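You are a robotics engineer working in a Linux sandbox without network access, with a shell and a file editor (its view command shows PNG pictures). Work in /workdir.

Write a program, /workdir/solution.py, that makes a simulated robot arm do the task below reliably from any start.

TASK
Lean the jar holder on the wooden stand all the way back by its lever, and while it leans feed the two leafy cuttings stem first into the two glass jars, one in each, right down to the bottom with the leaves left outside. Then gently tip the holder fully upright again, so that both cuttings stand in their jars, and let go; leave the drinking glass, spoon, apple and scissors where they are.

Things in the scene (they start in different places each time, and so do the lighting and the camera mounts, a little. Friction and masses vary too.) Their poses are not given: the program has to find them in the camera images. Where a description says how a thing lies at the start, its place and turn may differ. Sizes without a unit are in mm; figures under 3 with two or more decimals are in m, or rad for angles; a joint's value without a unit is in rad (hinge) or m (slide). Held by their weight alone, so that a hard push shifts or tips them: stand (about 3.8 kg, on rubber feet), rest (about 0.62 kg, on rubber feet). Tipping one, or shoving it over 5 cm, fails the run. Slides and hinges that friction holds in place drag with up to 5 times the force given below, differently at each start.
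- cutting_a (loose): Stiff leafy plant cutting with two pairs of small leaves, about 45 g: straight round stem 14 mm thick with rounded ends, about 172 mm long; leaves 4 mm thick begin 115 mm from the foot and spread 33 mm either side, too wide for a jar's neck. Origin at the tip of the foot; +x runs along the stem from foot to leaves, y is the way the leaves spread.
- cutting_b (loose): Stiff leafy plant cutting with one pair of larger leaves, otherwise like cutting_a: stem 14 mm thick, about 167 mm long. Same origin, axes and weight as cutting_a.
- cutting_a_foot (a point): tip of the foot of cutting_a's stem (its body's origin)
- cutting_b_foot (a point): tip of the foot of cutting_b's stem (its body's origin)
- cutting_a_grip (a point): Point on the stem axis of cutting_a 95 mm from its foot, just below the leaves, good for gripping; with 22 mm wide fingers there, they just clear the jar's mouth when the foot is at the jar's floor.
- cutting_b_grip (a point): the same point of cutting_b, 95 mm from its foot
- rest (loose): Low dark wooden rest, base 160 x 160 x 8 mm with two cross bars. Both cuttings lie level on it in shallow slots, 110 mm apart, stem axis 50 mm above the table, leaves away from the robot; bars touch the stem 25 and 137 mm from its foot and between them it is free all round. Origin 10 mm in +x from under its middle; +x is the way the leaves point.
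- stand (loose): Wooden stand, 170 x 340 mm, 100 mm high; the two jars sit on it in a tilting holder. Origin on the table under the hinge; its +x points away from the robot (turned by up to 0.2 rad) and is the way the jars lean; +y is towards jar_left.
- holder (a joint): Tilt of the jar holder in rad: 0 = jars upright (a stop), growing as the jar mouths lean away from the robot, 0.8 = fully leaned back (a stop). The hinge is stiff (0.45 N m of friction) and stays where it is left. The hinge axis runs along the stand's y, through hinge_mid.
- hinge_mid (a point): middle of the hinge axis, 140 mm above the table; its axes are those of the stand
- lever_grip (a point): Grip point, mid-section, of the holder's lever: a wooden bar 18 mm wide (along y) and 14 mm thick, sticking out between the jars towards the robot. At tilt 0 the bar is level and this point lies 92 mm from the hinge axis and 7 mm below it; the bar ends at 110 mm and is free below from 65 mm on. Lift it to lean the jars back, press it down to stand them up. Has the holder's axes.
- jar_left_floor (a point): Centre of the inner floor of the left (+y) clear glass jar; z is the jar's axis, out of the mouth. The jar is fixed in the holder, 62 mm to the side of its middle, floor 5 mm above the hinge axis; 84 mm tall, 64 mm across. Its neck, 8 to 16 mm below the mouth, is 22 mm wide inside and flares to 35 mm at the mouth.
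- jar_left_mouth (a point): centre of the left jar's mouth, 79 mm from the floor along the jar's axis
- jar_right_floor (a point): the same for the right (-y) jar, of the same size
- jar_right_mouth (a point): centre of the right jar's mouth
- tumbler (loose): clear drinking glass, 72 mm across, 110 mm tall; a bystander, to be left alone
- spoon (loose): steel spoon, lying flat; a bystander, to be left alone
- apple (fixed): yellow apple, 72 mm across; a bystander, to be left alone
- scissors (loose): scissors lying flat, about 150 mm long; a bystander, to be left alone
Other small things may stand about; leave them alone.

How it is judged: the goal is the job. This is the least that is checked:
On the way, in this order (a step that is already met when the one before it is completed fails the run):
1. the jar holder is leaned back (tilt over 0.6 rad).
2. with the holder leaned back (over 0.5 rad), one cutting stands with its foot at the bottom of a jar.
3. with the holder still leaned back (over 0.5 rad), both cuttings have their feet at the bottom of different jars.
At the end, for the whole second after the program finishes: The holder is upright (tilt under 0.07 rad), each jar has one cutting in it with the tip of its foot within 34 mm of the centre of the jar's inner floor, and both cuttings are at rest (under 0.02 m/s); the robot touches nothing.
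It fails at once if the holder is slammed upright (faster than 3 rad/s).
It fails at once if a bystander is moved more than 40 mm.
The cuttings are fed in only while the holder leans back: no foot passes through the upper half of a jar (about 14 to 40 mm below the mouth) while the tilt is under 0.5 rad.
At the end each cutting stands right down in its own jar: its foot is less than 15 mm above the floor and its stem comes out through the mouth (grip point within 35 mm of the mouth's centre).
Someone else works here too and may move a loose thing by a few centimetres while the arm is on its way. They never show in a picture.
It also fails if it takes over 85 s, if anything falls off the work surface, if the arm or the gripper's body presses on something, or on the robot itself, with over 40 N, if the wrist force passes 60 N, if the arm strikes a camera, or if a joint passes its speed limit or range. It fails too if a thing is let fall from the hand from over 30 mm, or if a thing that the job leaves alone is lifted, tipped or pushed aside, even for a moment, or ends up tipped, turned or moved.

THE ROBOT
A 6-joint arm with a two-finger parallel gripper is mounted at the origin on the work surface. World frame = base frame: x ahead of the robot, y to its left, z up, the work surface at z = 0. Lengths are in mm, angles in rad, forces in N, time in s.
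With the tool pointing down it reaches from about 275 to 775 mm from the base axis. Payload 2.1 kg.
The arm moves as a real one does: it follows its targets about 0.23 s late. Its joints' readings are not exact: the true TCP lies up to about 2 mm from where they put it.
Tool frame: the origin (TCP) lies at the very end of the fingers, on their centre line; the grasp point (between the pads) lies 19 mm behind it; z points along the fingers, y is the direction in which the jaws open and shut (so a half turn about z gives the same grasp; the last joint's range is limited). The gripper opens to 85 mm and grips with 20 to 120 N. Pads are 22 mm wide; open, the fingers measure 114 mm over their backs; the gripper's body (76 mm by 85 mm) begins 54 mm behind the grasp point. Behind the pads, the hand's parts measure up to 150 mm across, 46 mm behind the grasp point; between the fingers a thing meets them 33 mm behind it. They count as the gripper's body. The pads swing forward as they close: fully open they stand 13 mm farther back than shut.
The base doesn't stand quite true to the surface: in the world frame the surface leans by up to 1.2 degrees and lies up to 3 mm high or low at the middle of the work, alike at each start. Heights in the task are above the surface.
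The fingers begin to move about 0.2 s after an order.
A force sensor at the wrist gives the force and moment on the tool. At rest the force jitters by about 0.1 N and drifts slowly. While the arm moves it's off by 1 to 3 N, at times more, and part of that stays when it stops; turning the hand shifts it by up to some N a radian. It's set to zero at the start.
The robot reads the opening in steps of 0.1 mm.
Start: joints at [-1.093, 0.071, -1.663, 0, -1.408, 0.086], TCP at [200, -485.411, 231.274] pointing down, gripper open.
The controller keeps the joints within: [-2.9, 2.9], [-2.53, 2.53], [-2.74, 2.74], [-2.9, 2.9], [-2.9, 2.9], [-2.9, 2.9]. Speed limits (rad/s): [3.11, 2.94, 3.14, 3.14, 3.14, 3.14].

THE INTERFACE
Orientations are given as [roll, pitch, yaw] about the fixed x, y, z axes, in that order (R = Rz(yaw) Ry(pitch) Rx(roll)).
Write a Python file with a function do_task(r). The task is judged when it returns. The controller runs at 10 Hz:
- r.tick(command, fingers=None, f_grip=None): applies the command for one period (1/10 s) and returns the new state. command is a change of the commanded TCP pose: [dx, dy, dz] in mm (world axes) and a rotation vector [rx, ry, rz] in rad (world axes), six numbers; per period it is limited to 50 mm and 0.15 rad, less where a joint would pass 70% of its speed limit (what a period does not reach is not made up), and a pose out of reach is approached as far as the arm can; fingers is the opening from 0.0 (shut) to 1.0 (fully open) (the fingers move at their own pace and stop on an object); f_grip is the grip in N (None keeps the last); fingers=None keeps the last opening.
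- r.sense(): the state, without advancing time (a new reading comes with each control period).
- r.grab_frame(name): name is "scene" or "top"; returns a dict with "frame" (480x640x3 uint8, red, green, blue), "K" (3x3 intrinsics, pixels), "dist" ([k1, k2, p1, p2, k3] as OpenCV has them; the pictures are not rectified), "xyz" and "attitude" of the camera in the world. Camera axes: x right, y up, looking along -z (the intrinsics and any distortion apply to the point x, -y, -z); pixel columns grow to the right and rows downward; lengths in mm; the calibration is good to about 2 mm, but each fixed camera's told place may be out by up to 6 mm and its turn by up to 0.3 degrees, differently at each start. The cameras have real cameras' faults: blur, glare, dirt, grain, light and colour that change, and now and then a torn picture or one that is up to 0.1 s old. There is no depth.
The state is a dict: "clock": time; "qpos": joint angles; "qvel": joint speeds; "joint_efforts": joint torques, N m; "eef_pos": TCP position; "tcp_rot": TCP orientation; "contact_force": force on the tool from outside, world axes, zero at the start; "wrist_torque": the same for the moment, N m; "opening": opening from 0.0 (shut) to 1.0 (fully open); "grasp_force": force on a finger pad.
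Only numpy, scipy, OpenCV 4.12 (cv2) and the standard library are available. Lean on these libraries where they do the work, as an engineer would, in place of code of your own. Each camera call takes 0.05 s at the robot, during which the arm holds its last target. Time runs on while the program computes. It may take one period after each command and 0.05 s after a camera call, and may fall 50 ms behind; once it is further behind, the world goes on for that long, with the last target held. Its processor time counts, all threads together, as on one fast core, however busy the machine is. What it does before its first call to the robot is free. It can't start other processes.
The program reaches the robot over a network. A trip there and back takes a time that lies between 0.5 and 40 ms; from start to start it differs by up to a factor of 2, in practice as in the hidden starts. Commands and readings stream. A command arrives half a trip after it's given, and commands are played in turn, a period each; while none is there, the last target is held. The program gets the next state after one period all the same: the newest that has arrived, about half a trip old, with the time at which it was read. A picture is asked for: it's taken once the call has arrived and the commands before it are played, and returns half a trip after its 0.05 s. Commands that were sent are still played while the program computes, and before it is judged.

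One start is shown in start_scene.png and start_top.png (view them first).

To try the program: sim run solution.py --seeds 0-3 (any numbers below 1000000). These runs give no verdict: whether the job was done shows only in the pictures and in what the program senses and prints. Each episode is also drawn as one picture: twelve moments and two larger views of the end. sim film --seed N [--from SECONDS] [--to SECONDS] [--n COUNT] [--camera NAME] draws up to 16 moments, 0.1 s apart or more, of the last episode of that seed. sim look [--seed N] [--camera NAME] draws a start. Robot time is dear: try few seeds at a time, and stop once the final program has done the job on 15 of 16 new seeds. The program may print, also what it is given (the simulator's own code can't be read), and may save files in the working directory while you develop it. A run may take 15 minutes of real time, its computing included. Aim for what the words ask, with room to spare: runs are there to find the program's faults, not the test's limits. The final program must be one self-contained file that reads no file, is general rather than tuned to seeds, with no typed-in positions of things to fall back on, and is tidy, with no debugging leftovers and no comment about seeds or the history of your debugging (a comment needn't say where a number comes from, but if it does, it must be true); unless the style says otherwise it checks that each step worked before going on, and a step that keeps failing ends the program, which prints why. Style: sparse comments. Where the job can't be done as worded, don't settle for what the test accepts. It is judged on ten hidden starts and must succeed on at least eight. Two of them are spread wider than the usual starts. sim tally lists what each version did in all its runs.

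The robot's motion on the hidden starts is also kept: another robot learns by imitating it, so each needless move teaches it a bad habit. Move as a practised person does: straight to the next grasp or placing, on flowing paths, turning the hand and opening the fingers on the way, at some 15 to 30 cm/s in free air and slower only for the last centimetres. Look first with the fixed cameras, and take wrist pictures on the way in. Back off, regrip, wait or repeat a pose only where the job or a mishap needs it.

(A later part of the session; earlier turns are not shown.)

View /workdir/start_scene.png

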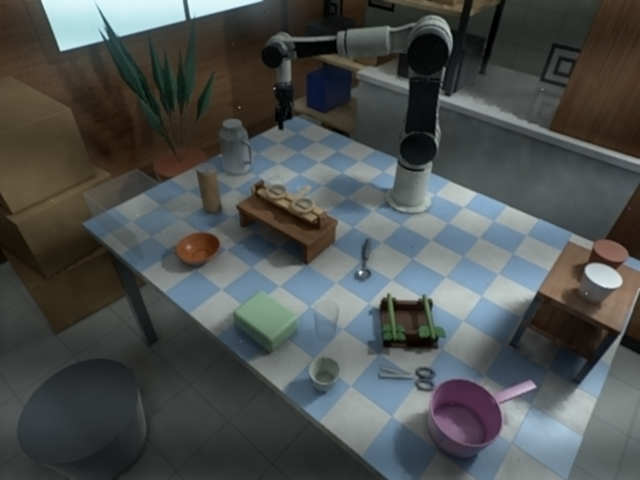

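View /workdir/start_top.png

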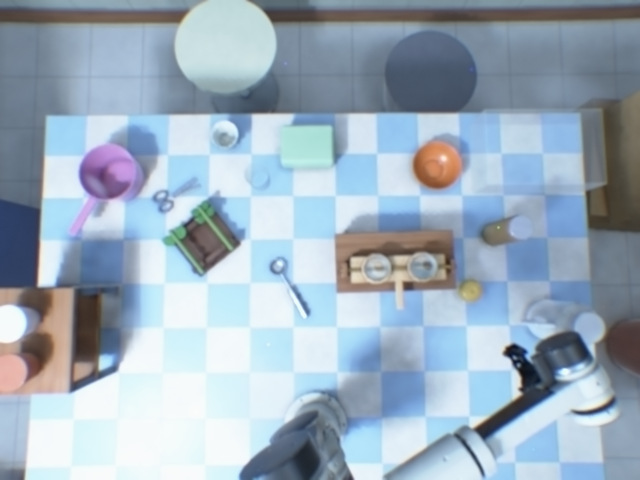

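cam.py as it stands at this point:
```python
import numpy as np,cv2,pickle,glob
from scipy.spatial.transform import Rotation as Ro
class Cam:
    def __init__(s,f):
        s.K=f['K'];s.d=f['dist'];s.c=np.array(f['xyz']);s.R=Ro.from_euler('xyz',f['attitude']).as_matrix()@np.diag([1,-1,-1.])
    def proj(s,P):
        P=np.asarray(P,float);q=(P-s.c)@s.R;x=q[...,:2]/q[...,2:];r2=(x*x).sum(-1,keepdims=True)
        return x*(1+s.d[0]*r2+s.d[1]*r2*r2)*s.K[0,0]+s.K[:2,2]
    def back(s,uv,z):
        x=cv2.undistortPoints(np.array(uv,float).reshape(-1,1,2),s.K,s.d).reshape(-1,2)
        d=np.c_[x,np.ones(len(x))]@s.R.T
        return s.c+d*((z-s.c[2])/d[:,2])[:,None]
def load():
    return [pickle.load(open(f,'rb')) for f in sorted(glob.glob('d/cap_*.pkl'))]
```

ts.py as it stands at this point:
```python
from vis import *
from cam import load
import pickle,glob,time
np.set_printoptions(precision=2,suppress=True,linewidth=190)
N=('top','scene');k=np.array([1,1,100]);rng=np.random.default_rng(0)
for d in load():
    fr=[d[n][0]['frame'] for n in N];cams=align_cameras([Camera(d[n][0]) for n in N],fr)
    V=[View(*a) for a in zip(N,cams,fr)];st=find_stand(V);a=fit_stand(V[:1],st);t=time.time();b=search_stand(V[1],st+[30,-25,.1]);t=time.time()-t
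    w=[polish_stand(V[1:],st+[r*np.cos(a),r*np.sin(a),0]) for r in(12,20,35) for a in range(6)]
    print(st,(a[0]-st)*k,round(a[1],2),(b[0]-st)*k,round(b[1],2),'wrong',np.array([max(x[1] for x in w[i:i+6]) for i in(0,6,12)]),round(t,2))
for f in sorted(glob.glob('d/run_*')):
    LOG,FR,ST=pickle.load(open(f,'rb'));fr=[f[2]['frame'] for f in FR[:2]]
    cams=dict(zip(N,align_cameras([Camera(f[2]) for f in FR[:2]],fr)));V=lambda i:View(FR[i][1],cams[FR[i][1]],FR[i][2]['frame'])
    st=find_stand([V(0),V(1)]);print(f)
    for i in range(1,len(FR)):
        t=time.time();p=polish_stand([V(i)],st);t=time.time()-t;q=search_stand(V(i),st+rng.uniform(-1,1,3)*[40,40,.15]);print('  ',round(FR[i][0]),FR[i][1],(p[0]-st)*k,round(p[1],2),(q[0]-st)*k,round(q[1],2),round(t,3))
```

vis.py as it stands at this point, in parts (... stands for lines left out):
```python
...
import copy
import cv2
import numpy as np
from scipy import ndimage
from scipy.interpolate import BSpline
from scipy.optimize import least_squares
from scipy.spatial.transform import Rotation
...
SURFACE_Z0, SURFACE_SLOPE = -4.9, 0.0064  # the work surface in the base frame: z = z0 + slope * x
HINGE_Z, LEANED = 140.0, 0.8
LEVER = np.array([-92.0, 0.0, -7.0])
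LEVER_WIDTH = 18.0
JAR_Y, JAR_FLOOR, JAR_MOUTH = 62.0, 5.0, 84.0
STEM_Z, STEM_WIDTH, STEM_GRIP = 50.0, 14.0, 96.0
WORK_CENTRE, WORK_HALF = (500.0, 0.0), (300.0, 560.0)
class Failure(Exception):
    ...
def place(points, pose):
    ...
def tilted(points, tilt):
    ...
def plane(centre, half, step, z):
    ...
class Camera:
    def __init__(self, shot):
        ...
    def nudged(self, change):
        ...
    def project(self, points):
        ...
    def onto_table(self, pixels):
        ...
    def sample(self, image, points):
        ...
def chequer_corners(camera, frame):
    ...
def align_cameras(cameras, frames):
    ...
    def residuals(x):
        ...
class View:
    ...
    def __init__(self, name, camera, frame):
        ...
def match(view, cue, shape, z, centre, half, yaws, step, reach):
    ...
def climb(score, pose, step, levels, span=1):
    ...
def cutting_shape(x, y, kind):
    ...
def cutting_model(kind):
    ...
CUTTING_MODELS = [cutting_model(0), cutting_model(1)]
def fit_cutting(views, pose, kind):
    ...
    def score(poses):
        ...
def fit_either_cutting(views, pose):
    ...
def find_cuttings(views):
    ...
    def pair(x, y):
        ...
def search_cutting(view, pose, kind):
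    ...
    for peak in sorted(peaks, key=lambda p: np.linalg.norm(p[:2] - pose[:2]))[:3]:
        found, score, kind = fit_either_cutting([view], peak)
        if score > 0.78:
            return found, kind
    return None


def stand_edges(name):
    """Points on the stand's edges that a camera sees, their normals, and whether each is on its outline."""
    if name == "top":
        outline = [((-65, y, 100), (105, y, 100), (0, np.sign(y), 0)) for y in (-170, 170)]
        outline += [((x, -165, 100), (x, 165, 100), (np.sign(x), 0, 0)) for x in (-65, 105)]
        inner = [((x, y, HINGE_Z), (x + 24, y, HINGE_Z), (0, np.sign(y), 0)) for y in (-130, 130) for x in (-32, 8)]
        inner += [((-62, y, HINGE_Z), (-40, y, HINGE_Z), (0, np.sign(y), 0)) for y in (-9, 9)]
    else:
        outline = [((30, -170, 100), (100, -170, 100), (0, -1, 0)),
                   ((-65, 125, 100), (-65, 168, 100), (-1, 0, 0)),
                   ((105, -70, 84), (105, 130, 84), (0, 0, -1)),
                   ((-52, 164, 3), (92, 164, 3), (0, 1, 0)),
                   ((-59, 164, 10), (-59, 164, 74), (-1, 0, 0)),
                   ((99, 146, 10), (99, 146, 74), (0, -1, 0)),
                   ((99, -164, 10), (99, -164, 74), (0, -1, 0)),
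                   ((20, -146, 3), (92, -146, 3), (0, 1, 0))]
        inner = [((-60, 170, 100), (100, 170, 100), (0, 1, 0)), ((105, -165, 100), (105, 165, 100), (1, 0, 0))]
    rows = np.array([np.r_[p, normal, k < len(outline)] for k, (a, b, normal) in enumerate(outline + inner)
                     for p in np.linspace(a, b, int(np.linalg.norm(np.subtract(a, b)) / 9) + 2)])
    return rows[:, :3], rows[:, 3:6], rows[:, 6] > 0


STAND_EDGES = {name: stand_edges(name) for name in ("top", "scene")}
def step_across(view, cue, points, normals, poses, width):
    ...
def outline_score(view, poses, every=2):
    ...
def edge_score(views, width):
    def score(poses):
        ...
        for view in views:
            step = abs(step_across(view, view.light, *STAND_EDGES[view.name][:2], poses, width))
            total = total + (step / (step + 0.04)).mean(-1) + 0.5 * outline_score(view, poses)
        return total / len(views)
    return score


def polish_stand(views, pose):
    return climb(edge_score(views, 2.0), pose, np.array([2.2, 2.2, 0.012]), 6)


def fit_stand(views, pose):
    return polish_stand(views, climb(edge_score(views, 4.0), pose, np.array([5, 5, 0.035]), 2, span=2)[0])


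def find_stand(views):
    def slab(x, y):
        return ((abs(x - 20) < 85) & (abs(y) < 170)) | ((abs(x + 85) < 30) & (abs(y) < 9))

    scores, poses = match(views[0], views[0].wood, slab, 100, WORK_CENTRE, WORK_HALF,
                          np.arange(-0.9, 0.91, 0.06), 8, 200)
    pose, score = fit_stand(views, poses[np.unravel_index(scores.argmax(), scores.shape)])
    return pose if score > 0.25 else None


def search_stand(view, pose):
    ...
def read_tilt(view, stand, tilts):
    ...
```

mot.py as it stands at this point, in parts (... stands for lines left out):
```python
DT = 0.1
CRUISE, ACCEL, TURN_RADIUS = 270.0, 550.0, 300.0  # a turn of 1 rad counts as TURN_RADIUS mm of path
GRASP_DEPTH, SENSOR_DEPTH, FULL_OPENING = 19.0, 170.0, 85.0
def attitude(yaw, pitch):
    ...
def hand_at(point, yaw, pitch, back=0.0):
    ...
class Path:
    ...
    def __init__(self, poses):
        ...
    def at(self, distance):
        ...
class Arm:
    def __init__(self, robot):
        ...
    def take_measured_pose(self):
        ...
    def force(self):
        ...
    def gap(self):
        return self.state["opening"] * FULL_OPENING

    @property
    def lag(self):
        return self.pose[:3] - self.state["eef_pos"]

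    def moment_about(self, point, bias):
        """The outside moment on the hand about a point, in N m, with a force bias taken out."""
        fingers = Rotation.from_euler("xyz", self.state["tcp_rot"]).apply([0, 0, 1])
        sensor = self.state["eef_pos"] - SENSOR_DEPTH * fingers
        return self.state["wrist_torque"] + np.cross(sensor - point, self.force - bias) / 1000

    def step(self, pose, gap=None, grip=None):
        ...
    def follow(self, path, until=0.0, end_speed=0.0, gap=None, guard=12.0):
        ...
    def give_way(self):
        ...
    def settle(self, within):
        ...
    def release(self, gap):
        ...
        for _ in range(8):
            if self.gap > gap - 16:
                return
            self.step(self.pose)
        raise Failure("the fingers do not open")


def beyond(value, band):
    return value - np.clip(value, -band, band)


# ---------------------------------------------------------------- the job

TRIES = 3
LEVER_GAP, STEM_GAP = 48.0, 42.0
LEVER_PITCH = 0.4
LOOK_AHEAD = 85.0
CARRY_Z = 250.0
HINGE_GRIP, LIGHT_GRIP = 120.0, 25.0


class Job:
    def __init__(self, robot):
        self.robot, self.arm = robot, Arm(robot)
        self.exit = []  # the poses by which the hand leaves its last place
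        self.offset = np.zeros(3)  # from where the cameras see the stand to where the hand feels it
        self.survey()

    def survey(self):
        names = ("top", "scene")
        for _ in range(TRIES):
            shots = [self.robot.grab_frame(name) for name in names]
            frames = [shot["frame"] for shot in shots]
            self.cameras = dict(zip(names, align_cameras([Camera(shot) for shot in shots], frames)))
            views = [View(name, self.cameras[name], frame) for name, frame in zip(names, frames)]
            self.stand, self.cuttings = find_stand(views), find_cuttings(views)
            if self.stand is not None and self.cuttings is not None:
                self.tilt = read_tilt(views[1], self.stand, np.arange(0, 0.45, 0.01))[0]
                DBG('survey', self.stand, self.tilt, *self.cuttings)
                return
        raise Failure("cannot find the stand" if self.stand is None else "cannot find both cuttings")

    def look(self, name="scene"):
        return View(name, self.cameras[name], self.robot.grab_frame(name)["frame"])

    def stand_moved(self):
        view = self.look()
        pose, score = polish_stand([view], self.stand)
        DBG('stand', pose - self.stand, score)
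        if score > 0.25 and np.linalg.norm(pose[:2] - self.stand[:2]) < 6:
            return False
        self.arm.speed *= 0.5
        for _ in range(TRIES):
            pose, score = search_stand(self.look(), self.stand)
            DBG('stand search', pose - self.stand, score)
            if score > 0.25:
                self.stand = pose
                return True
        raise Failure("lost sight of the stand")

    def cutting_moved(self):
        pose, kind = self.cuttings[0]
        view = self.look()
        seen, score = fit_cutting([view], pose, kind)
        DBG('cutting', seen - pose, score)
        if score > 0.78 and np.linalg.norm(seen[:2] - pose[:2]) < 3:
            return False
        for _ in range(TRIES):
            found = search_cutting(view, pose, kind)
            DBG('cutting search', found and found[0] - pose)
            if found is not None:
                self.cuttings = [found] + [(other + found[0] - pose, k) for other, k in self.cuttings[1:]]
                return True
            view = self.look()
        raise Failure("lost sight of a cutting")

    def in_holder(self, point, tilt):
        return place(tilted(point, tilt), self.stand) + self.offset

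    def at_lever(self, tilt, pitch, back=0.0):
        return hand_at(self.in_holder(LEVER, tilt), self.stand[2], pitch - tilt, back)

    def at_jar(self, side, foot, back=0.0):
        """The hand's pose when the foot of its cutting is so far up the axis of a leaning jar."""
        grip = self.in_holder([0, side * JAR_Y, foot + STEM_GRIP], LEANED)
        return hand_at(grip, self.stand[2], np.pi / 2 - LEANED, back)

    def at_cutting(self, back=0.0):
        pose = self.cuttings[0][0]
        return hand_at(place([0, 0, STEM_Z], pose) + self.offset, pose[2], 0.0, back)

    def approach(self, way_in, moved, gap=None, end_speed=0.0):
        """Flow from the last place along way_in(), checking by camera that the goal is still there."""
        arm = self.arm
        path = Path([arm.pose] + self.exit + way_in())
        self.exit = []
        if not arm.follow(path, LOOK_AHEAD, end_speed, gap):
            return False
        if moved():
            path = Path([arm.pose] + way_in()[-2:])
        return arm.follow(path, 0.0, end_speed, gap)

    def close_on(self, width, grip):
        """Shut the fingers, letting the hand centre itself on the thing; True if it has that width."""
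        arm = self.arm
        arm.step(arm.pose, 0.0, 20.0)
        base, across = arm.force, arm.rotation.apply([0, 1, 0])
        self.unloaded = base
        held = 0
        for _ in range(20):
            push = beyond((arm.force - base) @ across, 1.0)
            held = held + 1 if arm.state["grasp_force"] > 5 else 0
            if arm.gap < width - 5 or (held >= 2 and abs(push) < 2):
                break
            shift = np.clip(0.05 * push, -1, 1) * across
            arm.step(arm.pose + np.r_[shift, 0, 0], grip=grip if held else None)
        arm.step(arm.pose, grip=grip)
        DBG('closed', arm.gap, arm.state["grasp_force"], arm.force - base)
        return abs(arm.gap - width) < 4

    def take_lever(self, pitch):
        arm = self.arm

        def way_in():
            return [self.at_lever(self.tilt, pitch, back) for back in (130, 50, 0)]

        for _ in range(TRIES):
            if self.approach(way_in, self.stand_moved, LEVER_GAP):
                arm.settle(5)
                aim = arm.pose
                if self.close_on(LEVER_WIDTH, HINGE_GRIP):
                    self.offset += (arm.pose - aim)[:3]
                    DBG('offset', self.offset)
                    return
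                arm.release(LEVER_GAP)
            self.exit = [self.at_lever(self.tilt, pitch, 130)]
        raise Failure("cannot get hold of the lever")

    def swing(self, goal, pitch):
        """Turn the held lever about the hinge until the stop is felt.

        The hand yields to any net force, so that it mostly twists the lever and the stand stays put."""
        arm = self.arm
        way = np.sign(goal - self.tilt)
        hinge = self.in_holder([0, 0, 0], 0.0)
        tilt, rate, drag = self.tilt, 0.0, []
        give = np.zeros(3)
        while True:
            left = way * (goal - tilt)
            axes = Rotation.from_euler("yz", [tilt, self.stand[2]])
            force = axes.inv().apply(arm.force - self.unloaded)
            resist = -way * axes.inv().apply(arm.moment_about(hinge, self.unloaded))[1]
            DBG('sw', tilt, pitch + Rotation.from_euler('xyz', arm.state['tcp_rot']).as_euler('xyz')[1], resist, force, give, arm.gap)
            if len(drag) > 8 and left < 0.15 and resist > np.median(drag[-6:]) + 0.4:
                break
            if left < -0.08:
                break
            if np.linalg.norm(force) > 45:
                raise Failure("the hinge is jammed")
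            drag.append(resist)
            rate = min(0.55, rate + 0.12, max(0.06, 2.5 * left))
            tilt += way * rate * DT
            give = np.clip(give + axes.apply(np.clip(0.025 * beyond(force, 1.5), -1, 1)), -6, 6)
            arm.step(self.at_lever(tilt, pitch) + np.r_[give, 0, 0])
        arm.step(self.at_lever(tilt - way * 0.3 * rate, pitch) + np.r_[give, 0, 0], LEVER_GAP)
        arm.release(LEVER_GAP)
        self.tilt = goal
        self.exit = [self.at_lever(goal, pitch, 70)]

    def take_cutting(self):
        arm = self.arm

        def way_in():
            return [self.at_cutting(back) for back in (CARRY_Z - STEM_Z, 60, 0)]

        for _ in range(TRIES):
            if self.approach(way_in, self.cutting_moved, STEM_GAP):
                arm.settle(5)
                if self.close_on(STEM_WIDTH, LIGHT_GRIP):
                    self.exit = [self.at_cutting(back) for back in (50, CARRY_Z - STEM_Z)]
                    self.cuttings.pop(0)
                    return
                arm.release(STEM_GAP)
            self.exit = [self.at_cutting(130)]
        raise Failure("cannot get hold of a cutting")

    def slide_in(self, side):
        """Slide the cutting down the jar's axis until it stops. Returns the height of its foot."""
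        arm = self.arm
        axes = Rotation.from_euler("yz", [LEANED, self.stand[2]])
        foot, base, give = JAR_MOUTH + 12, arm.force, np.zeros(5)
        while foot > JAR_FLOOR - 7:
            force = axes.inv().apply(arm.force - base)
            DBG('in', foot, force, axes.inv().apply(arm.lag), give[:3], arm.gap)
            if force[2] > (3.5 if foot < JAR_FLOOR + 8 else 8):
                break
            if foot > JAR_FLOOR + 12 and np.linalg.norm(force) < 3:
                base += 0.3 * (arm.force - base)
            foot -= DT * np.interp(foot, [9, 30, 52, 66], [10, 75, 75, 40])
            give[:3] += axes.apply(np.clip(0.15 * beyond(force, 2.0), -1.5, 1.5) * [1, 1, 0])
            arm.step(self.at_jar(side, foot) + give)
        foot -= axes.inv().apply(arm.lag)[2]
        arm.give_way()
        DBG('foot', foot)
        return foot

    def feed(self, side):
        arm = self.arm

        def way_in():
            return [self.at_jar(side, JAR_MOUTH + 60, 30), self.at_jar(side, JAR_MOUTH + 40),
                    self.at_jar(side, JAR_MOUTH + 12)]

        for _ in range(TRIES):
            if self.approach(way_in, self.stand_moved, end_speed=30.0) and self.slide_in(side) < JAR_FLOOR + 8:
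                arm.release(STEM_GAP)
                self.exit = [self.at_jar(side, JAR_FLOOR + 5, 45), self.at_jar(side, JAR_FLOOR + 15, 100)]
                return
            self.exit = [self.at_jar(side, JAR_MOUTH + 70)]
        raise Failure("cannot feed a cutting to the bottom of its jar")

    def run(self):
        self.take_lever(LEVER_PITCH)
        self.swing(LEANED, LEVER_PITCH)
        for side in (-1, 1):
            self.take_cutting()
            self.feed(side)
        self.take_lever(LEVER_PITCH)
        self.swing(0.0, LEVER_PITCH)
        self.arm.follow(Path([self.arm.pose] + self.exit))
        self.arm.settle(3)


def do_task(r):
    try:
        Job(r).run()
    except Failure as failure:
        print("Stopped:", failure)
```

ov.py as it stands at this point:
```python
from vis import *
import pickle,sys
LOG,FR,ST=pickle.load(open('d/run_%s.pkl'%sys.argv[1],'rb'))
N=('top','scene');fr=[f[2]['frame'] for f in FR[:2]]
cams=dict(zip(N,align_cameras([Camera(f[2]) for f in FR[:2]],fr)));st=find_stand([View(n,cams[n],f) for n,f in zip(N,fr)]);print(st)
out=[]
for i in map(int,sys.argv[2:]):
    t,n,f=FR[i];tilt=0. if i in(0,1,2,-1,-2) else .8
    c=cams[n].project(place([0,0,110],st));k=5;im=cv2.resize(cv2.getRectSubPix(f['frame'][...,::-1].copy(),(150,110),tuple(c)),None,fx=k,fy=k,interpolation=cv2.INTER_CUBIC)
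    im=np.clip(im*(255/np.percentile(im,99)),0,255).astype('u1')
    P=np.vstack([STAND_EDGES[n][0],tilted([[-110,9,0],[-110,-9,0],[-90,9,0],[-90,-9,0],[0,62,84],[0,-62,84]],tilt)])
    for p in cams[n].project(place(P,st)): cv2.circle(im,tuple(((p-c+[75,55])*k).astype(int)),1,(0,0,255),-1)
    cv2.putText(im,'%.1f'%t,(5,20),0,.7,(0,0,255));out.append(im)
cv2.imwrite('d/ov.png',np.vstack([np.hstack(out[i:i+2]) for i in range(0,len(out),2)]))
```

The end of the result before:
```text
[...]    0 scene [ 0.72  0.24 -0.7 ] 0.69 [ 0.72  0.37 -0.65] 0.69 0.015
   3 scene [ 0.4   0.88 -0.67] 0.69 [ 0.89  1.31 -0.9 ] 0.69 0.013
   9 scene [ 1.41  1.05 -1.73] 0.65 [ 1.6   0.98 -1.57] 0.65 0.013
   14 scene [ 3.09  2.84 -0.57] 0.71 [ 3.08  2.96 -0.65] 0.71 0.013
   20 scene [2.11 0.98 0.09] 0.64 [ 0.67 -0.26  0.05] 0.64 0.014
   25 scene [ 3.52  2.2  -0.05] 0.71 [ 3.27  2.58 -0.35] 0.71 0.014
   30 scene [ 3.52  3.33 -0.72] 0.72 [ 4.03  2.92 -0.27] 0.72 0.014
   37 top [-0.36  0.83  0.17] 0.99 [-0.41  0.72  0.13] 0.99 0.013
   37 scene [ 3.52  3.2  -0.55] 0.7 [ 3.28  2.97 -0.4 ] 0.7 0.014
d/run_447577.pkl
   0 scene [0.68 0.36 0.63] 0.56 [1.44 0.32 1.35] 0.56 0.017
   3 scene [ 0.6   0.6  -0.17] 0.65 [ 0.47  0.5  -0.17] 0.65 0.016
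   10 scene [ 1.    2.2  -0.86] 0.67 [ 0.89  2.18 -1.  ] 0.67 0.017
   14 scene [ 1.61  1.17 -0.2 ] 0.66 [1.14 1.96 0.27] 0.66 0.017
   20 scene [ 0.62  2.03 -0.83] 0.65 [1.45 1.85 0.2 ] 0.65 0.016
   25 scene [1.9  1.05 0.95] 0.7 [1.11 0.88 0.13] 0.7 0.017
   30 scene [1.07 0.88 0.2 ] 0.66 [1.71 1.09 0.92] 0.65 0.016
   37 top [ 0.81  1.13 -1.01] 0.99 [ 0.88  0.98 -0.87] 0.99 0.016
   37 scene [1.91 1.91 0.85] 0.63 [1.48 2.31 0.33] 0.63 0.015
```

```bash
cd /workdir; cat > es.py <<'E'
from vis import *
from cam import load
import pickle,glob
np.set_printoptions(precision=1,suppress=True,linewidth=220)
N=('top','scene');S=[]
for d in load():
    fr=[d[n][0]['frame'] for n in N];cams=align_cameras([Camera(d[n][0]) for n in N],fr)
    V=[View(*a) for a in zip(N,cams,fr)];st=find_stand(V[:1]);S.append((V[1],st))
for f in('426703','434677','447577'):
    LOG,FR,ST=pickle.load(open('d/run_%s.pkl'%f,'rb'));fr=[f[2]['frame'] for f in FR[:2]]
    cams=dict(zip(N,align_cameras([Camera(f[2]) for f in FR[:2]],fr)));V=lambda i:View(FR[i][1],cams[FR[i][1]],FR[i][2]['frame'])
    st=find_stand([V(0)]);S+=[(V(4),st),(V(7),st)]
E=dict(right=((30,-170,100),(100,-170,100),(0,-1,0)),near=((-65,125,100),(-65,168,100),(-1,0,0)),farbot=((105,-70,84),(105,130,84),(0,0,-1)),
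lbot=((-52,164,3),(92,164,3),(0,1,0)),lnear=((-59,164,10),(-59,164,74),(-1,0,0)),lin=((99,146,10),(99,146,74),(0,-1,0)),lcorner=((99,164,10),(99,164,74),(0,-1,0)),rout=((99,-164,10),(99,-164,74),(0,-1,0)),
rbot=((20,-146,3),(92,-146,3),(0,1,0)),left=((-60,170,100),(100,170,100),(0,1,0)),far=((105,-165,100),(105,165,100),(1,0,0)),
ax1=((4,-18,140),(4,126,140),(1,0,0)),ax2=((-4,-18,140),(-4,126,140),(-1,0,0)))
o=np.arange(-8,8.1,.25)
for n,(a,b,nr) in E.items():
    print(n)
    for mode in('abs','dark','bright'):
        r=[]
        for v,st in S:
            P=np.linspace(a,b,15)[None]+o[:,None,None]*np.array(nr);g=step_across(v,v.light,P,np.array(nr),st,2.)
            g={'abs':abs(g),'dark':-g,'bright':g}[mode];g=(g/(abs(g)+.04)).mean(1);r.append((o[g.argmax()],g.max()))
        r=np.array(r);m=np.median(r[:,0]);print('   ',mode,m,'bad',(abs(r[:,0]-m)>2.5).sum(),round(r[:,1].mean(),2),r[:,0] if mode=='abs' else '')
E
python3 es.py
```

```text
right
    abs -1.5 bad 0 0.73 [-0.8 -1.2 -0.8 -0.8 -3.   0.2 -1.5 -1.8 -1.8 -1.8 -1.5 -1.8  0.   0.  -1.8 -0.5 -1.8 -4. ]
    dark -1.625 bad 1 0.71 
    bright 8.0 bad 2 -0.36 
near
    abs -2.5 bad 0 0.78 [-3.8 -0.8 -2.5 -1.8 -2.8 -1.2 -2.5 -4.8 -1.  -4.2 -2.  -3.  -2.  -3.2 -2.  -2.  -3.8 -3.8]
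    dark -2.5 bad 0 0.78 
    bright 8.0 bad 0 -0.15 
farbot
    abs -8.0 bad 8 0.33 [-8.  -8.  -8.  -8.   4.  -8.  -8.   3.2  2.  -8.  -8.   2.  -8.  -8.   2.8  2.8  2.2  2.2]
    dark 5.25 bad 14 -0.03 
    bright -8.0 bad 7 0.28 
lbot
    abs 2.5 bad 4 0.72 [3.2 2.5 2.5 1.2 2.8 1.  3.  5.8 1.8 1.8 2.8 8.  0.8 0.8 2.5 2.2 8.  8. ]
    dark 2.5 bad 4 0.72 
    bright -8.0 bad 0 -0.02 
lnear
    abs -0.125 bad 3 0.78 [-3.5 -2.  -0.2 -0.2  0.2  0.   1.  -4.   0.2 -3.8  1.5  1.5 -0.8 -0.8 -1.2  0.   1.8  1.8]
    dark -0.125 bad 3 0.78 
    bright -0.375 bad 18 -0.53 
lin
    abs 2.375 bad 4 0.26 [-8.   4.   2.2  4.   3.2  0.2  5.5  2.5  1.8  6.8 -3.   4.5  0.5  0.2  2.   2.   3.   4.5]
    dark -3.875 bad 7 0.14 
    bright 2.75 bad 9 0.08 
lcorner
    abs -0.5 bad 7 0.43 [ 3.2 -0.5 -0.5 -8.   4.  -8.   0.2 -0.5 -0.5 -8.  -0.2 -2.5 -8.  -8.  -0.2 -0.2 -1.8 -2.5]
    dark 8.0 bad 5 -0.05 
    bright -0.5 bad 6 0.4 
rout
    abs 1.125 bad 2 0.69 [ 2.8  1.8  2.8 -6.8 -0.2  2.   0.2  1.2  1.5  0.  -2.2  1.   2.8  2.8  0.8  1.8 -1.2 -1.2]
    dark 1.125 bad 2 0.69 
    bright -8.0 bad 5 -0.38 
rbot
    abs 2.75 bad 4 0.17 [ 4.   1.   1.2  1.5  4.2  4.2  2.5 -2.8 -8.   4.5  3.5  2.8  2.8  2.8 -7.8  3.   2.8 -8. ]
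    dark 4.5 bad 6 0.11 
    bright -8.0 bad 0 0.06 
left
    abs 1.5 bad 10 0.48 [ 7.  -6.   7.5  1.   2.   8.   2.8  0.8  6.8 -1.  -5.8  1.2 -1.5 -1.5  4.5  8.   1.2  1.8]
    dark -5.875 bad 6 0.18 
    bright 1.375 bad 6 0.31 
far
    abs -0.75 bad 2 0.6 [ 1.2  0.   2.8 -1.2  8.  -0.8 -1.2 -1.  -1.5  0.5 -2.8 -1.8 -0.8 -0.8  0.2  0.2 -1.8 -1.8]
    dark 8.0 bad 2 -0.07 
    bright -2.0 bad 1 0.52 
ax1
    abs 2.0 bad 11 0.55 [-8.   4.8  3.2  3.8  4.8  0.2  4.  -7.8  1.2 -3.   4.2  2.8  7.  -7.2  7.5 -5.2 -6.8 -7.2]
    dark 4.25 bad 5 0.43 
    bright -8.0 bad 4 0.49 
ax2
    abs -0.5 bad 8 0.54 [ 1.5  1.5  2.2  0.5  2.2 -8.  -8.  -0.2  0.  -5.   3.2  0.2 -6.  -0.8 -3.5 -2.8 -1.2 -0.8]
    dark 0.375 bad 7 0.51 
    bright -8.0 bad 6 0.24
```

```bash
cd /workdir; python3 - <<'E'
s=open('vis.py').read()
def rep(a,b):
    global s
    assert a in s,a
    s=s.replace(a,b)
a=s.index('def stand_edges');b=s.index('def polish_stand')
s=s[:a]+'''def edge_points(edges, spacing):
    rows = np.array([np.r_[p, normal, sign] for a, b, normal, sign in edges
                     for p in np.linspace(a, b, int(np.linalg.norm(np.subtract(a, b)) / spacing) + 2)])
    return rows[:, :3], rows[:, 3:6], rows[:, 6]


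# Edges of the stand that hardly change with the tilt: two ends, the outward normal, and whether the
# inside is the brighter side (1), the darker (-1) or either (0).
TOP_OUTLINE = ([((-65, y, 100), (105, y, 100), (0, np.sign(y), 0), 0) for y in (-169.5, 169.5)]
               + [((x, -165, 100), (x, 165, 100), (np.sign(x), 0, 0), 0) for x in (-64.5, 104.5)])
TOP_HOLDER = ([((x, y, 140), (x + 24, y, 140), (0, np.sign(y), 0), 1) for y in (-130, 130) for x in (-32, 8)]
              + [((-62, y, 145), (-40, y, 145), (0, np.sign(y), 0), 1) for y in (-9, 9)])
SCENE_OUTLINE = [((20, -168.5, 100), (100, -168.5, 100), (0, -1, 0), -1),
                 ((-63, 115, 100), (-63, 168, 100), (-1, 0, 0), -1),
                 ((-52, 166, 3), (92, 166, 3), (0, 1, 0), -1),
                 ((-59, 164, 10), (-59, 164, 74), (-1, 0, 0), -1),
                 ((99, -165, 10), (99, -165, 74), (0, -1, 0), -1)]
SCENE_CREASE = [((104, -165, 100), (104, 165, 100), (1, 0, 0), 0)]
SCENE_ARCH = [((105, -70, 84), (105, 130, 84), (0, 0, -1), 0), ((99, 146, 10), (99, 146, 74), (0, -1, 0), 0),
              ((20, -146, 3), (92, -146, 3), (0, 1, 0), 0)]
LIGHT_EDGES = {"top": edge_points(TOP_OUTLINE + TOP_HOLDER, 9), "scene": edge_points(SCENE_OUTLINE + SCENE_CREASE, 7)}
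COLOUR_EDGES = {"top": edge_points(TOP_OUTLINE, 20), "scene": edge_points(SCENE_OUTLINE + SCENE_ARCH, 18)}


def step_across(view, cue, edges, poses, width):
    inside, outside = (view.camera.sample(cue, place(edges[0] + side * edges[1], poses)) for side in (-width, width))
    return inside - outside


def outline_score(view, poses):
    """How well wood lies inside the stand's outline and none outside. Colour is blurred, so this is coarse."""
    return step_across(view, view.wood, COLOUR_EDGES[view.name], poses, 9.0).mean(-1) / 0.12


def edge_score(views, width):
    def score(poses):
        total = 0
        for view in views:
            edges = LIGHT_EDGES[view.name]
            step = step_across(view, view.light, edges, poses, width)
            step = np.where(edges[2] == 0, abs(step), edges[2] * step)
            total = total + (step / (abs(step) + 0.06)).mean(-1) + 0.25 * outline_score(view, poses)
        return total / len(views)
    return score


'''+s[b:]
open('vis.py','w').write(s)
E
OMP_NUM_THREADS=1 python3 ts.py | cut -c1-150
```

```text
[ 600.29 -172.07    0.03] [-1.8  -0.48  0.43] 0.71 [ 1.   0.8 -0.5] 0.7 wrong [0.66 0.48 0.34] 0.03
[ 617.   -101.38    0.21] [-0.29  0.    0.28] 0.71 [ 0.81 -0.01  0.3 ] 0.72 wrong [0.66 0.43 0.31] 0.03
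[575.79 -85.53  -0.1 ] [-1.31 -1.17 -0.08] 0.76 [1.68 0.95 0.04] 0.67 wrong [0.63 0.52 0.51] 0.03
[ 563.56 -211.17   -0.33] [ 0.   -0.17  0.16] 0.64 [ 0.33  0.39 -0.01] 0.65 wrong [0.62 0.5  0.36] 0.03
[ 595.96 -207.47   -0.22] [-1.31  0.11  0.71] 0.72 [6.   3.28 1.34] 0.59 wrong [0.59 0.52 0.41] 0.03
[ 453.68 -226.      0.06] [-0.43  0.19  0.1 ] 0.78 [-0.28 -0.85  0.24] 0.6 wrong [0.57 0.4  0.31] 0.03
[ 573.95 -211.15   -0.07] [-0.49 -0.19 -0.06] 0.67 [0.64 0.85 0.14] 0.67 wrong [0.63 0.46 0.31] 0.03
[ 493.64 -137.41    0.27] [-0.19 -1.5  -0.09] 0.72 [-0.43  1.17 -1.56] 0.69 wrong [0.65 0.5  0.36] 0.03
[ 487.04 -162.36    0.04] [-0.29  0.    0.25] 0.74 [ 0.28  0.29 -0.2 ] 0.68 wrong [0.64 0.48 0.33] 0.03
[ 537.74 -192.     -0.39] [-0.64  0.19  0.16] 0.71 [ 0.49 -0.36  0.14] 0.66 wrong [0.62 0.47 0.35] 0.03
[ 508.31 -242.28    0.04] [-0.36  0.   -0.43] 0.69 [0.51 0.33 0.15] 0.68 wrong [0.64 0.41 0.29] 0.03
[ 530.09 -193.31   -0.01] [ 0.17 -0.51 -0.1 ] 0.68 [0.3  0.04 0.55] 0.61 wrong [0.58 0.47 0.35] 0.03
d/run_415850.pkl
   0 scene [5.24 1.86 0.11] 0.59 [6.58 2.97 0.86] 0.59 0.015
   3 scene [5.24 1.78 0.43] 0.58 [6.63 2.89 0.88] 0.59 0.016
   11 scene [ 5.24  5.24 -1.57] 0.57 [ 6.92  9.8  -2.73] 0.61 0.015
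   16 scene [ 5.24  5.24 -0.94] 0.57 [ 7.01 10.1  -2.69] 0.6 0.015
   24 scene [ 5.24  5.24 -1.57] 0.53 [ 7.6   9.74 -1.95] 0.57 0.016
   29 scene [5.24 5.24 0.63] 0.53 [ 7.46  9.26 -1.97] 0.56 0.016
   29 scene [ 5.24  5.24 -0.94] 0.53 [ 7.29  9.61 -2.08] 0.57 0.015
   29 scene [5.24 5.24 0.44] 0.53 [ 7.73  9.65 -1.89] 0.57 0.015
   29 scene [5.24 5.24 0.32] 0.53 [ 7.11 10.29 -2.54] 0.57 0.016
   29 top [-1.37  3.54 -1.76] 0.49 [-1.42  3.84 -2.02] 0.49 0.016
   29 scene [ 5.07  5.24 -0.94] 0.53 [ 7.71  9.72 -1.83] 0.56 0.015
d/run_426703.pkl
   0 scene [ 0.48 -0.03 -0.26] 0.59 [ 0.02 -0.65  0.34] 0.59 0.014
   3 scene [-0.53 -0.53  0.63] 0.66 [-0.7  -0.56  0.66] 0.66 0.013
   10 scene [-0.96 -1.29 -0.24] 0.69 [-0.55 -1.07 -0.4 ] 0.69 0.015
   14 scene [ 0.   -1.21  0.39] 0.7 [-0.65 -0.96 -0.19] 0.7 0.013
   21 scene [ 0.11 -1.24  0.82] 0.73 [-0.1  -1.3   0.59] 0.73 0.012
   25 scene [-0.11 -1.53  0.66] 0.68 [ 0.09 -1.02  0.61] 0.68 0.014
   31 scene [-0.17 -1.48  0.58] 0.66 [ 0.27 -1.26  0.4 ] 0.66 0.014
   37 top [ 1.15  0.   -0.45] 0.75 [ 0.89 -0.09  0.26] 0.75 0.014
   37 scene [ 0.48 -0.53  0.46] 0.66 [ 0.09 -1.04  0.64] 0.66 0.014
d/run_431042.pkl
   0 scene [ 0.48  0.   -0.2 ] 0.73 [0.6  0.16 0.09] 0.73 0.014
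   3 scene [ 0.48  0.   -0.2 ] 0.72 [0.72 0.37 0.11] 0.72 0.016
   11 scene [2.52 1.39 0.16] 0.69 [2.49 1.25 0.17] 0.69 0.015
   15 scene [ 1.72  1.36 -0.74] 0.72 [ 2.26  1.16 -0.36] 0.72 0.015
   21 scene [2.71 1.39 0.25] 0.68 [3.03 1.49 0.43] 0.68 0.016
   26 scene [2.68 1.36 0.28] 0.67 [2.34 0.86 0.36] 0.67 0.014
   26 scene [2.68 1.36 0.28] 0.67 [2.54 1.3  0.09] 0.67 0.014
   32 scene [2.71 1.48 0.35] 0.66 [2.79 1.34 0.24] 0.66 0.015
   38 top [ 1.02  2.39 -0.75] 0.74 [ 1.17  2.45 -0.92] 0.74 0.015
   38 scene [ 1.91  3.01 -0.89] 0.71 [ 2.2   3.   -0.78] 0.71 0.014
d/run_434677.pkl
   0 scene [0.   0.   0.26] 0.67 [ 0.   -0.24  0.41] 0.67 0.018
   3 scene [-0.29 -0.29  0.06] 0.67 [-0.34  0.01 -0.28] 0.67 0.018
   9 scene [ 1.67  1.05 -0.4 ] 0.57 [ 1.71  0.98 -0.3 ] 0.57 0.016
   14 scene [ 0.68  0.48 -0.16] 0.67 [ 0.63  0.23 -0.26] 0.67 0.017
   20 scene [0.65 0.46 0.2 ] 0.61 [ 0.3   0.36 -0.08] 0.61 0.016
   25 scene [0.62 0.3  0.26] 0.65 [0.75 0.4  0.25] 0.65 0.018
   30 scene [ 0.83  0.29 -0.17] 0.66 [ 0.75  0.09 -0.07] 0.66 0.016
   37 top [-0.29  0.96 -0.43] 0.72 [-0.11  0.94 -0.19] 0.72 0.016
   37 scene [ 0.62  0.43 -0.28] 0.65 [ 0.23  0.21 -0.37] 0.65 0.017
d/run_447577.pkl
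   0 scene [0.17 0.48 0.43] 0.58 [0.17 0.5  0.44] 0.58 0.014
   3 scene [ 0.    0.83 -0.55] 0.66 [-0.01  0.75 -0.44] 0.66 0.017
   10 scene [ 0.11  1.84 -1.07] 0.69 [-0.02  1.88 -0.81] 0.69 0.017
   14 scene [ 0.    2.37 -0.82] 0.71 [-0.11  1.87 -1.  ] 0.71 0.017
   20 scene [ 0.11  2.18 -0.65] 0.66 [ 0.06  2.05 -0.71] 0.66 0.015
   25 scene [ 0.17  1.6  -0.82] 0.71 [-0.04  1.72 -0.88] 0.71 0.016
   30 scene [-0.11  1.72 -0.75] 0.67 [ 0.12  1.76 -0.73] 0.67 0.016
   37 top [ 0.41  1.2  -1.53] 0.75 [ 0.71  1.25 -1.18] 0.75 0.016
   37 scene [ 0.48  2.68 -0.65] 0.65 [ 0.52  2.38 -0.68] 0.65 0.015
```

```bash
cd /workdir; sed -i 's/SCENE_CREASE = \[((104, -165, 100), (104, 165, 100), (1, 0, 0), 0)\]/SCENE_CREASE = [((104, -165, 100), (104, 165, 100), (1, 0, 0), 1)]/' vis.py
python3 - <<'E'
s=open('vis.py').read()
a=s.index('def polish_stand');b=s.index('def find_stand')
s=s[:a]+'''def fit_stand(views, pose):
    pose, _ = climb(edge_score(views, 4.0), pose, np.array([5, 5, 0.035]), 2, span=2)
    return climb(edge_score(views, 2.0), pose, np.array([2.2, 2.2, 0.012]), 6)


'''+s[b:]
s=s.replace("return pose if score > 0.25 else None","return pose if score > 0.35 else None")
open('vis.py','w').write(s)
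s=open('mot.py').read()
a=s.index('# ---------------------------------------------------------------- the job')
s=s[:a]+'''# ---------------------------------------------------------------- the job

TRIES = 3
LEVER_GAP, STEM_GAP = 48.0, 42.0
LEVER_GRIP, STEM_HOLD = 120.0, 25.0
LEVER_PITCH = 0.4  # of the hand on the lever, relative to the holder
LOOK_AHEAD = 85.0  # the last look is taken this far before the goal
LIFT = 200.0
FEED_FROM = JAR_MOUTH + 12


class Job:
    def __init__(self, robot):
        self.robot, self.arm = robot, Arm(robot)
        self.exit = []  # the poses by which the hand leaves its last place
        self.offset = np.zeros(3)  # from where the cameras see things to where the hand feels them
        self.unloaded = np.zeros(3)  # the force reading before the last grasp
        self.survey()

    def survey(self):
        names = ("top", "scene")
        for _ in range(TRIES):
            shots = [self.robot.grab_frame(name) for name in names]
            frames = [shot["frame"] for shot in shots]
            cameras = align_cameras([Camera(shot) for shot in shots], frames)
            views = [View(*parts) for parts in zip(names, cameras, frames)]
            self.stand, self.cuttings = find_stand(views), find_cuttings(views)
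            if self.stand is not None and self.cuttings is not None:
                self.camera = cameras[1]
                self.stand_seen = fit_stand(views[1:], self.stand)[0]
                self.tilt = read_tilt(views[1], self.stand, np.arange(0, 0.45, 0.01))[0]
                DBG('survey', self.stand, self.stand_seen - self.stand, self.tilt, *self.cuttings)
                return
        raise Failure("cannot find the stand" if self.stand is None else "cannot find both cuttings")

    def look(self):
        """A picture from the scene camera, whose view of the work the arm does not block."""
        return View("scene", self.camera, self.robot.grab_frame("scene")["frame"])

    def stand_moved(self):
        """Follow the stand if two pictures in a row show it in a new place."""
        last = None
        for _ in range(TRIES):
            seen, score = search_stand(self.look(), self.stand_seen)
            DBG('stand', seen - self.stand_seen, score)
            if score < 0.35:
                continue
            if apart(seen, self.stand_seen) < 5:
                return False
            if last is not None and apart(seen, last) < 4:
                shift = (seen + last) / 2 - self.stand_seen
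                self.stand, self.stand_seen = self.stand + shift, self.stand_seen + shift
                return True
            last = seen
        return False

    def cutting_moved(self):
        """Follow the next cutting if two pictures in a row show it in a new place."""
        pose, kind = self.cuttings[0]
        last = None
        for _ in range(TRIES + 1):
            view = self.look()
            seen, score = fit_cutting([view], pose, kind)
            DBG('cutting', seen - pose, score)
            if score > 0.75 and apart(seen, pose) < 4:
                return False
            found = search_cutting(view, pose, kind) if last is None else last
            if found is None:
                continue
            seen, score = fit_cutting([view], *found)
            DBG('cutting search', seen - pose, score)
            if last is not None and score > 0.75 and apart(seen, last[0]) < 4:
                self.cuttings = [(seen, found[1])] + [(other + seen - pose, k) for other, k in self.cuttings[1:]]
                return True
            last = found if last is None else None
        raise Failure("lost sight of a cutting")

    def in_holder(self, point, tilt):
        return place(tilted(point, tilt), self.stand) + self.offset

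    def holder_axes(self, tilt):
        return Rotation.from_euler("yz", [tilt, self.stand[2]])

    def at_lever(self, tilt, back=0.0):
        return hand_at(self.in_holder(LEVER, tilt), self.stand[2], LEVER_PITCH - tilt, back)

    def at_jar(self, side, foot, back=0.0):
        """The hand's pose when the foot of its cutting is so far up the axis of a leaning jar."""
        grip = self.in_holder([0, side * JAR_Y, foot + STEM_GRIP], LEANED)
        return hand_at(grip, self.stand[2], np.pi / 2 - LEANED, back)

    def at_cutting(self, back=0.0):
        pose = self.cuttings[0][0]
        return hand_at(place([0, 0, STEM_Z], pose) + self.offset, pose[2], 0.0, back)

    def approach(self, way_in, moved, gap=None, end_speed=0.0):
        """Flow from the last place along way_in(), checking by camera that the goal is still there."""
        arm = self.arm
        path = Path([arm.pose] + self.exit + way_in())
        self.exit = []
        if not arm.follow(path, LOOK_AHEAD, end_speed, gap):
            return False
        if moved():
            arm.speed = 0.0
            path = Path([arm.pose] + way_in()[-2:])
        return arm.follow(path, 0.0, end_speed, gap)

    def withdraw(self, poses):
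        self.arm.follow(Path([self.arm.pose] + poses), guard=35.0)
        self.exit = []

    def close_on(self, width, grip):
        """Shut the fingers, letting the hand centre itself on the thing; True if it has that width."""
        arm = self.arm
        arm.settle(5)
        arm.step(arm.pose, 0.0, 20.0)
        self.unloaded, across = arm.force, arm.rotation.apply([0, 1, 0])
        held = 0
        for _ in range(20):
            push = beyond((arm.force - self.unloaded) @ across, 1.0)
            held = held + 1 if arm.state["grasp_force"] > 5 else 0
            if arm.gap < width - 5 or (held >= 2 and abs(push) < 2):
                break
            arm.step(arm.pose + np.r_[np.clip(0.05 * push, -1, 1) * across, 0, 0])
        arm.step(arm.pose, grip=grip)
        DBG('closed', arm.gap, arm.state["grasp_force"], arm.force - self.unloaded)
        return abs(arm.gap - width + 1) < 4

    def take_lever(self):
        arm = self.arm

        def way_in():
            return [self.at_lever(self.tilt, back) for back in (130, 50, 0)]

        for _ in range(TRIES):
            if self.approach(way_in, self.stand_moved, LEVER_GAP):
                if self.close_on(LEVER_WIDTH, LEVER_GRIP):
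                    self.offset += (arm.pose - self.at_lever(self.tilt))[:3]
                    DBG('offset', self.offset)
                    return
                arm.release(LEVER_GAP)
            self.withdraw([arm.drawn_back(70)])
        raise Failure("cannot get hold of the lever")

    def swing(self, goal):
        """Turn the held lever about the hinge and let go. True if the stop was felt where it should be.

        The hand yields to any net force, so that it mostly twists the lever and the stand stays put."""
        arm = self.arm
        way, hinge = np.sign(goal - self.tilt), self.in_holder([0, 0, 0], 0.0)
        tilt, rate, give, drag = self.tilt, 0.0, np.zeros(3), []
        while True:
            axes = self.holder_axes(tilt)
            left = way * (goal - tilt + axes.inv().apply(give)[2] / LEVER[0])
            force = axes.inv().apply(arm.force - self.unloaded)
            resist = -way * axes.inv().apply(arm.moment_about(hinge, self.unloaded))[1]
            DBG('sw', tilt, left, resist, force, give, arm.gap)
            if np.linalg.norm(force) > 40:
                arm.give_way()
                arm.release(LEVER_GAP)
                raise Failure("the holder is jammed")
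            felt = len(drag) > 8 and left < 0.15 and resist > np.median(drag[-6:]) + (0.3 if left < 0.05 else 0.5)
            if felt or left < -0.05:
                break
            drag.append(resist)
            rate = min(0.38, rate + 0.07, max(0.06, 2.2 * left))
            tilt += way * rate * DT
            give = np.clip(give + axes.apply(np.clip(0.025 * beyond(force, [1.5, 1.5, 3.0]), -1, 1)), -7, 7)
            arm.step(self.at_lever(tilt) + np.r_[give, 0, 0])
        DBG('stop', felt, left, np.median(drag))
        arm.step(self.at_lever(tilt - way * 0.3 * rate) + np.r_[give, 0, 0], LEVER_GAP)
        arm.release(LEVER_GAP)
        self.tilt = goal
        self.exit = [arm.drawn_back(30), arm.drawn_back(75)]
        return felt and left < 0.07

    def tip_holder(self, goal):
        for _ in range(TRIES):
            self.take_lever()
            if self.swing(goal):
                return
            self.withdraw(self.exit)
            self.arm.settle(5)
            tilt, score = read_tilt(self.look(), self.stand, goal + np.arange(-0.3, 0.3, 0.01))
            DBG('tilt', tilt, score)
            short = goal - tilt if goal else tilt
            if score < 0.7 or short < 0.05:
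                return
            self.tilt = tilt
        raise Failure("cannot bring the holder to its stop")

    def take_cutting(self):
        arm = self.arm

        def way_in():
            return [self.at_cutting(back) for back in (LIFT, 60, 0)]

        for _ in range(TRIES):
            if self.approach(way_in, self.cutting_moved, STEM_GAP):
                if self.close_on(STEM_WIDTH, STEM_HOLD):
                    self.exit = [arm.drawn_back(50), arm.drawn_back(LIFT)]
                    self.cuttings.pop(0)
                    return
                arm.release(STEM_GAP)
            self.withdraw([arm.drawn_back(100)])
        raise Failure("cannot get hold of a cutting")

    def slide_in(self, side):
        """Slide the cutting down the jar's axis, yielding to the neck. True if it stops on the floor."""
        arm, axes = self.arm, self.holder_axes(LEANED)
        foot, base, give, stalled = FEED_FROM, arm.force, np.zeros(3), 0
        while foot > JAR_FLOOR - 7 and stalled < 20:
            force = axes.inv().apply(arm.force - base)
            depth = foot - axes.inv().apply(arm.lag)[2]
            DBG('in', foot, depth, force, give, arm.gap)
            if force[2] > 25 or (depth < JAR_FLOOR + 9 and force[2] > 3 + 0.8 * np.hypot(*force[:2])):
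                break
            if depth > JAR_FLOOR + 12 and np.linalg.norm(force) < 2:
                base += 0.3 * (arm.force - base)
            ease = np.clip(1 - (force[2] - 2.5) / 5, -0.6, 1)
            stalled += ease < 0.3
            foot -= ease * DT * np.interp(foot, [8, 30, 52, 66], [10, 75, 75, 40])
            give += axes.apply(np.clip(0.2 * beyond(force, 1.5), -1.5, 1.5) * [1, 1, 0])
            arm.step(self.at_jar(side, foot) + np.r_[give, 0, 0])
        arm.give_way()
        DBG('foot', depth, give)
        if depth > JAR_FLOOR + 9:
            self.offset += give
        return depth < JAR_FLOOR + 9

    def feed(self, side):
        arm = self.arm

        def way_in():
            return [self.at_jar(side, JAR_MOUTH + 60, 30), self.at_jar(side, JAR_MOUTH + 40),
                    self.at_jar(side, FEED_FROM)]

        for _ in range(TRIES):
            arrived = self.approach(way_in, self.stand_moved, end_speed=30.0)
            if arm.gap < STEM_WIDTH / 2:
                raise Failure("the cutting has slipped out of the hand")
            if arrived and self.slide_in(side):
                arm.release(STEM_GAP)
                self.exit = [arm.drawn_back(45), self.at_jar(side, JAR_FLOOR + 15, 100)]
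                return
            outward = self.holder_axes(LEANED).apply([0, 0, 1])
            rise = max(30.0, (self.at_jar(side, JAR_MOUTH + 50) - arm.pose)[:3] @ outward)
            self.withdraw([arm.pose + np.r_[rise * outward, 0, 0]])
        raise Failure("cannot feed a cutting to the bottom of its jar")

    def run(self):
        self.tip_holder(LEANED)
        for side in (-1, 1):
            self.take_cutting()
            self.feed(side)
        self.tip_holder(0.0)
        if self.exit:
            self.withdraw(self.exit)


def do_task(r):
    try:
        Job(r).run()
    except Failure as failure:
        print("Stopped:", failure)
'''
s=s.replace('''    def moment_about''','''    def drawn_back(self, distance):
        return self.pose - np.r_[self.rotation.apply([0, 0, distance]), 0, 0]

    def moment_about''')
s=s.replace('''def beyond(value, band):
    return value - np.clip(value, -band, band)
''','''def beyond(value, band):
    return value - np.clip(value, np.negative(band), band)


def apart(a, b):
    return np.linalg.norm((a - b) * [1, 1, 50])
''')
open('mot.py','w').write(s)
E
sed -i 's/STAND_EDGES\[n\]/LIGHT_EDGES[n]/' ov.py; sed -i 's/polish_stand/fit_stand/g' nud.py
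cat vis.py mot.py devtail.py > dev.py; sim run dev.py --seeds 7-10
```

```text
seed 7: ran (44.2 s, 0.13 s of it while the program computed)
  peaks (forces smoothed over 0.04 s; joint_speed as a share of its limit): {'wrist_N': 17.13, 'joint_speed': 0.37}
  printed:
    key 415850
    0.0 survey [ 594.65 -207.4    -0.21] [0.29 0.48 0.  ] 0.19 (array([465.22, 328.47,   0.39]), 1) (array([422.87, 430.43,   0.4 ]), 0)
    2.5 stand [-0.32 -0.55  0.  ] 0.44
    4.3 closed 15.66 117.0 [-5.91  1.81 10.63]
    4.3 offset [0. 0. 0.]
    7.8 stop False -0.05 1.0
    9.3 tilt 0.66 0.64
    11.9 cutting [0.67 0.   0.  ] 0.96
    13.7 closed 12.99 24.31 [-0.07 -0.3   4.23]
    17.2 stand [-0.12 -0.64  0.  ] 0.43
    20.5 foot 5.49 [0. 0. 0.]
    24.6 cutting [-0.49  1.31  0.01] 0.93
    26.4 closed 12.99 24.29 [ 0.3  -1.13  3.69]
    29.9 stand [0.69 0.49 0.01] 0.38
    33.2 foot 5.8 [0. 0. 0.]
    35.6 stand [0.82 0.79 0.01] 0.37
    37.8 closed 15.97 118.41 [ 1.77 -0.37  4.55]
    37.8 offset [0.28 1.33 0.  ]
    41.3 stop True -0.03 1.11
seed 8: ran (41.27 s, 0.53 s of it while the program computed)
  peaks (forces smoothed over 0.04 s; joint_speed as a share of its limit): {'wrist_N': 34.29, 'joint_speed': 0.45}; upsets: ['stand was moved 16 mm at 3.7 s']
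  printed:
    key 430791
    0.0 survey [ 492.79 -137.24    0.27] [-0.17  0.63 -0.01] 0.12 (array([524.71, 229.32,  -0.16]), 0) (array([543.83, 337.99,  -0.16]), 1)
    3.1 stand [0.32 0.12 0.  ] 0.7
    5.2 closed 15.44 117.06 [-3.73 -1.31  7.36]
    5.2 offset [-0.52  1.91  0.  ]
    8.9 stop False -0.05 0.95
    10.4 tilt 0.5 0.64
    12.6 cutting [-0.23 -0.88  0.01] 0.9
    14.3 closed 12.99 24.34 [-0.06  0.29  3.46]
    16.8 stand [11.89  8.    0.02] 0.7
    16.8 stand [12.32  8.    0.03] 0.71
    20.2 foot 6.87 [0. 0. 0.]
    23.6 cutting [-0.41  0.23  0.  ] 0.96
    25.4 closed 12.99 24.29 [-0.15 -1.35  3.59]
    27.8 stand [-0.19  0.01 -0.  ] 0.68
    31.0 foot 7.09 [0. 0. 0.]
    33.4 stand [ 0.48  0.48 -0.  ] 0.7
    35.8 closed 15.34 117.23 [ 2.18 -0.69  6.13]
    35.8 offset [-0.14  0.63  0.  ]
    38.4 stop True 0.04 0.95
seed 9: ran (40.83 s, 0.31 s of it while the program computed)
  peaks (forces smoothed over 0.04 s; joint_speed as a share of its limit): {'wrist_N': 25.8, 'joint_speed': 0.28}; upsets: ['stand was moved 22 mm at 3.2 s']
  printed:
    key 445671
    0.0 survey [ 508.19 -242.11    0.04] [0.48 0.17 0.  ] 0.12 (array([475.92, 281.63,   0.49]), 0) (array([420.79, 378.55,   0.5 ]), 1)
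    2.6 stand [-0.02  0.    0.  ] 0.68
    4.6 closed 15.76 116.8 [-5.43  1.49 18.27]
    4.6 offset [ 0.11 -2.83  0.  ]
    6.9 stop True 0.04 1.29
    10.1 cutting [-0.82  0.    0.  ] 0.93
    11.9 closed 12.99 24.28 [-0.46 -0.37  3.34]
    15.1 stand [-16.67  -2.6   -0.03] 0.65
    15.1 stand [-16.67  -2.6   -0.03] 0.65
    18.3 foot 7.43 [0. 0. 0.]
    22.3 cutting [-1.57  0.23  0.02] 0.94
    24.1 closed 12.99 24.25 [ 0.14 -1.05  3.38]
    27.3 stand [0. 0. 0.] 0.62
    30.6 foot 5.8 [0. 0. 0.]
    33.0 stand [0. 0. 0.] 0.62
    34.8 closed 15.76 117.12 [2.47 0.62 3.82]
    34.8 offset [ 0.11 -2.83  0.  ]
    37.9 stop True 0.0 1.01
seed 10: ran (42.35 s, 0.4 s of it while the program computed)
  peaks (forces smoothed over 0.04 s; joint_speed as a share of its limit): {'wrist_N': 24.76, 'joint_speed': 0.35}
  printed:
    key 427255
    0.0 survey [ 573.43 -211.     -0.07] [0.3  0.91 0.  ] 0.21 (array([547.29, 257.56,   0.07]), 1) (array([539.31, 367.41,   0.08]), 0)
    2.8 stand [-0.  0.  0.] 0.66
    4.5 closed 15.34 117.54 [-5.97  2.43 11.43]
    4.5 offset [0.   0.04 0.  ]
    8.0 stop False -0.05 1.13
    9.5 tilt 0.78 0.58
    11.9 cutting [-0.23 -0.26  0.01] 0.95
    13.7 closed 12.99 24.3 [-0.06 -0.13  2.63]
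    16.7 stand [0.28 0.   0.  ] 0.64
    19.9 foot 6.67 [0. 0. 0.]
    23.7 cutting [0.   0.41 0.  ] 0.94
    25.4 closed 12.99 24.33 [-0.58 -0.23  3.63]
    28.4 stand [0.32 0.17 0.  ] 0.6
    31.6 foot 6.66 [0. 0. 0.]
    34.0 stand [0.49 0.11 0.  ] 0.6
    36.4 closed 15.76 117.16 [1.68 0.73 3.92]
    36.4 offset [0.09 1.25 0.  ]
    39.5 stop True 0.0 1.09
seed 7 drawn, picture: /workdir/pics/film_22_7.png
seed 8 drawn, picture: /workdir/pics/film_22_8.png
seed 9 drawn, picture: /workdir/pics/film_22_9.png
seed 10 drawn, picture: /workdir/pics/film_22_10.png
4 run
```

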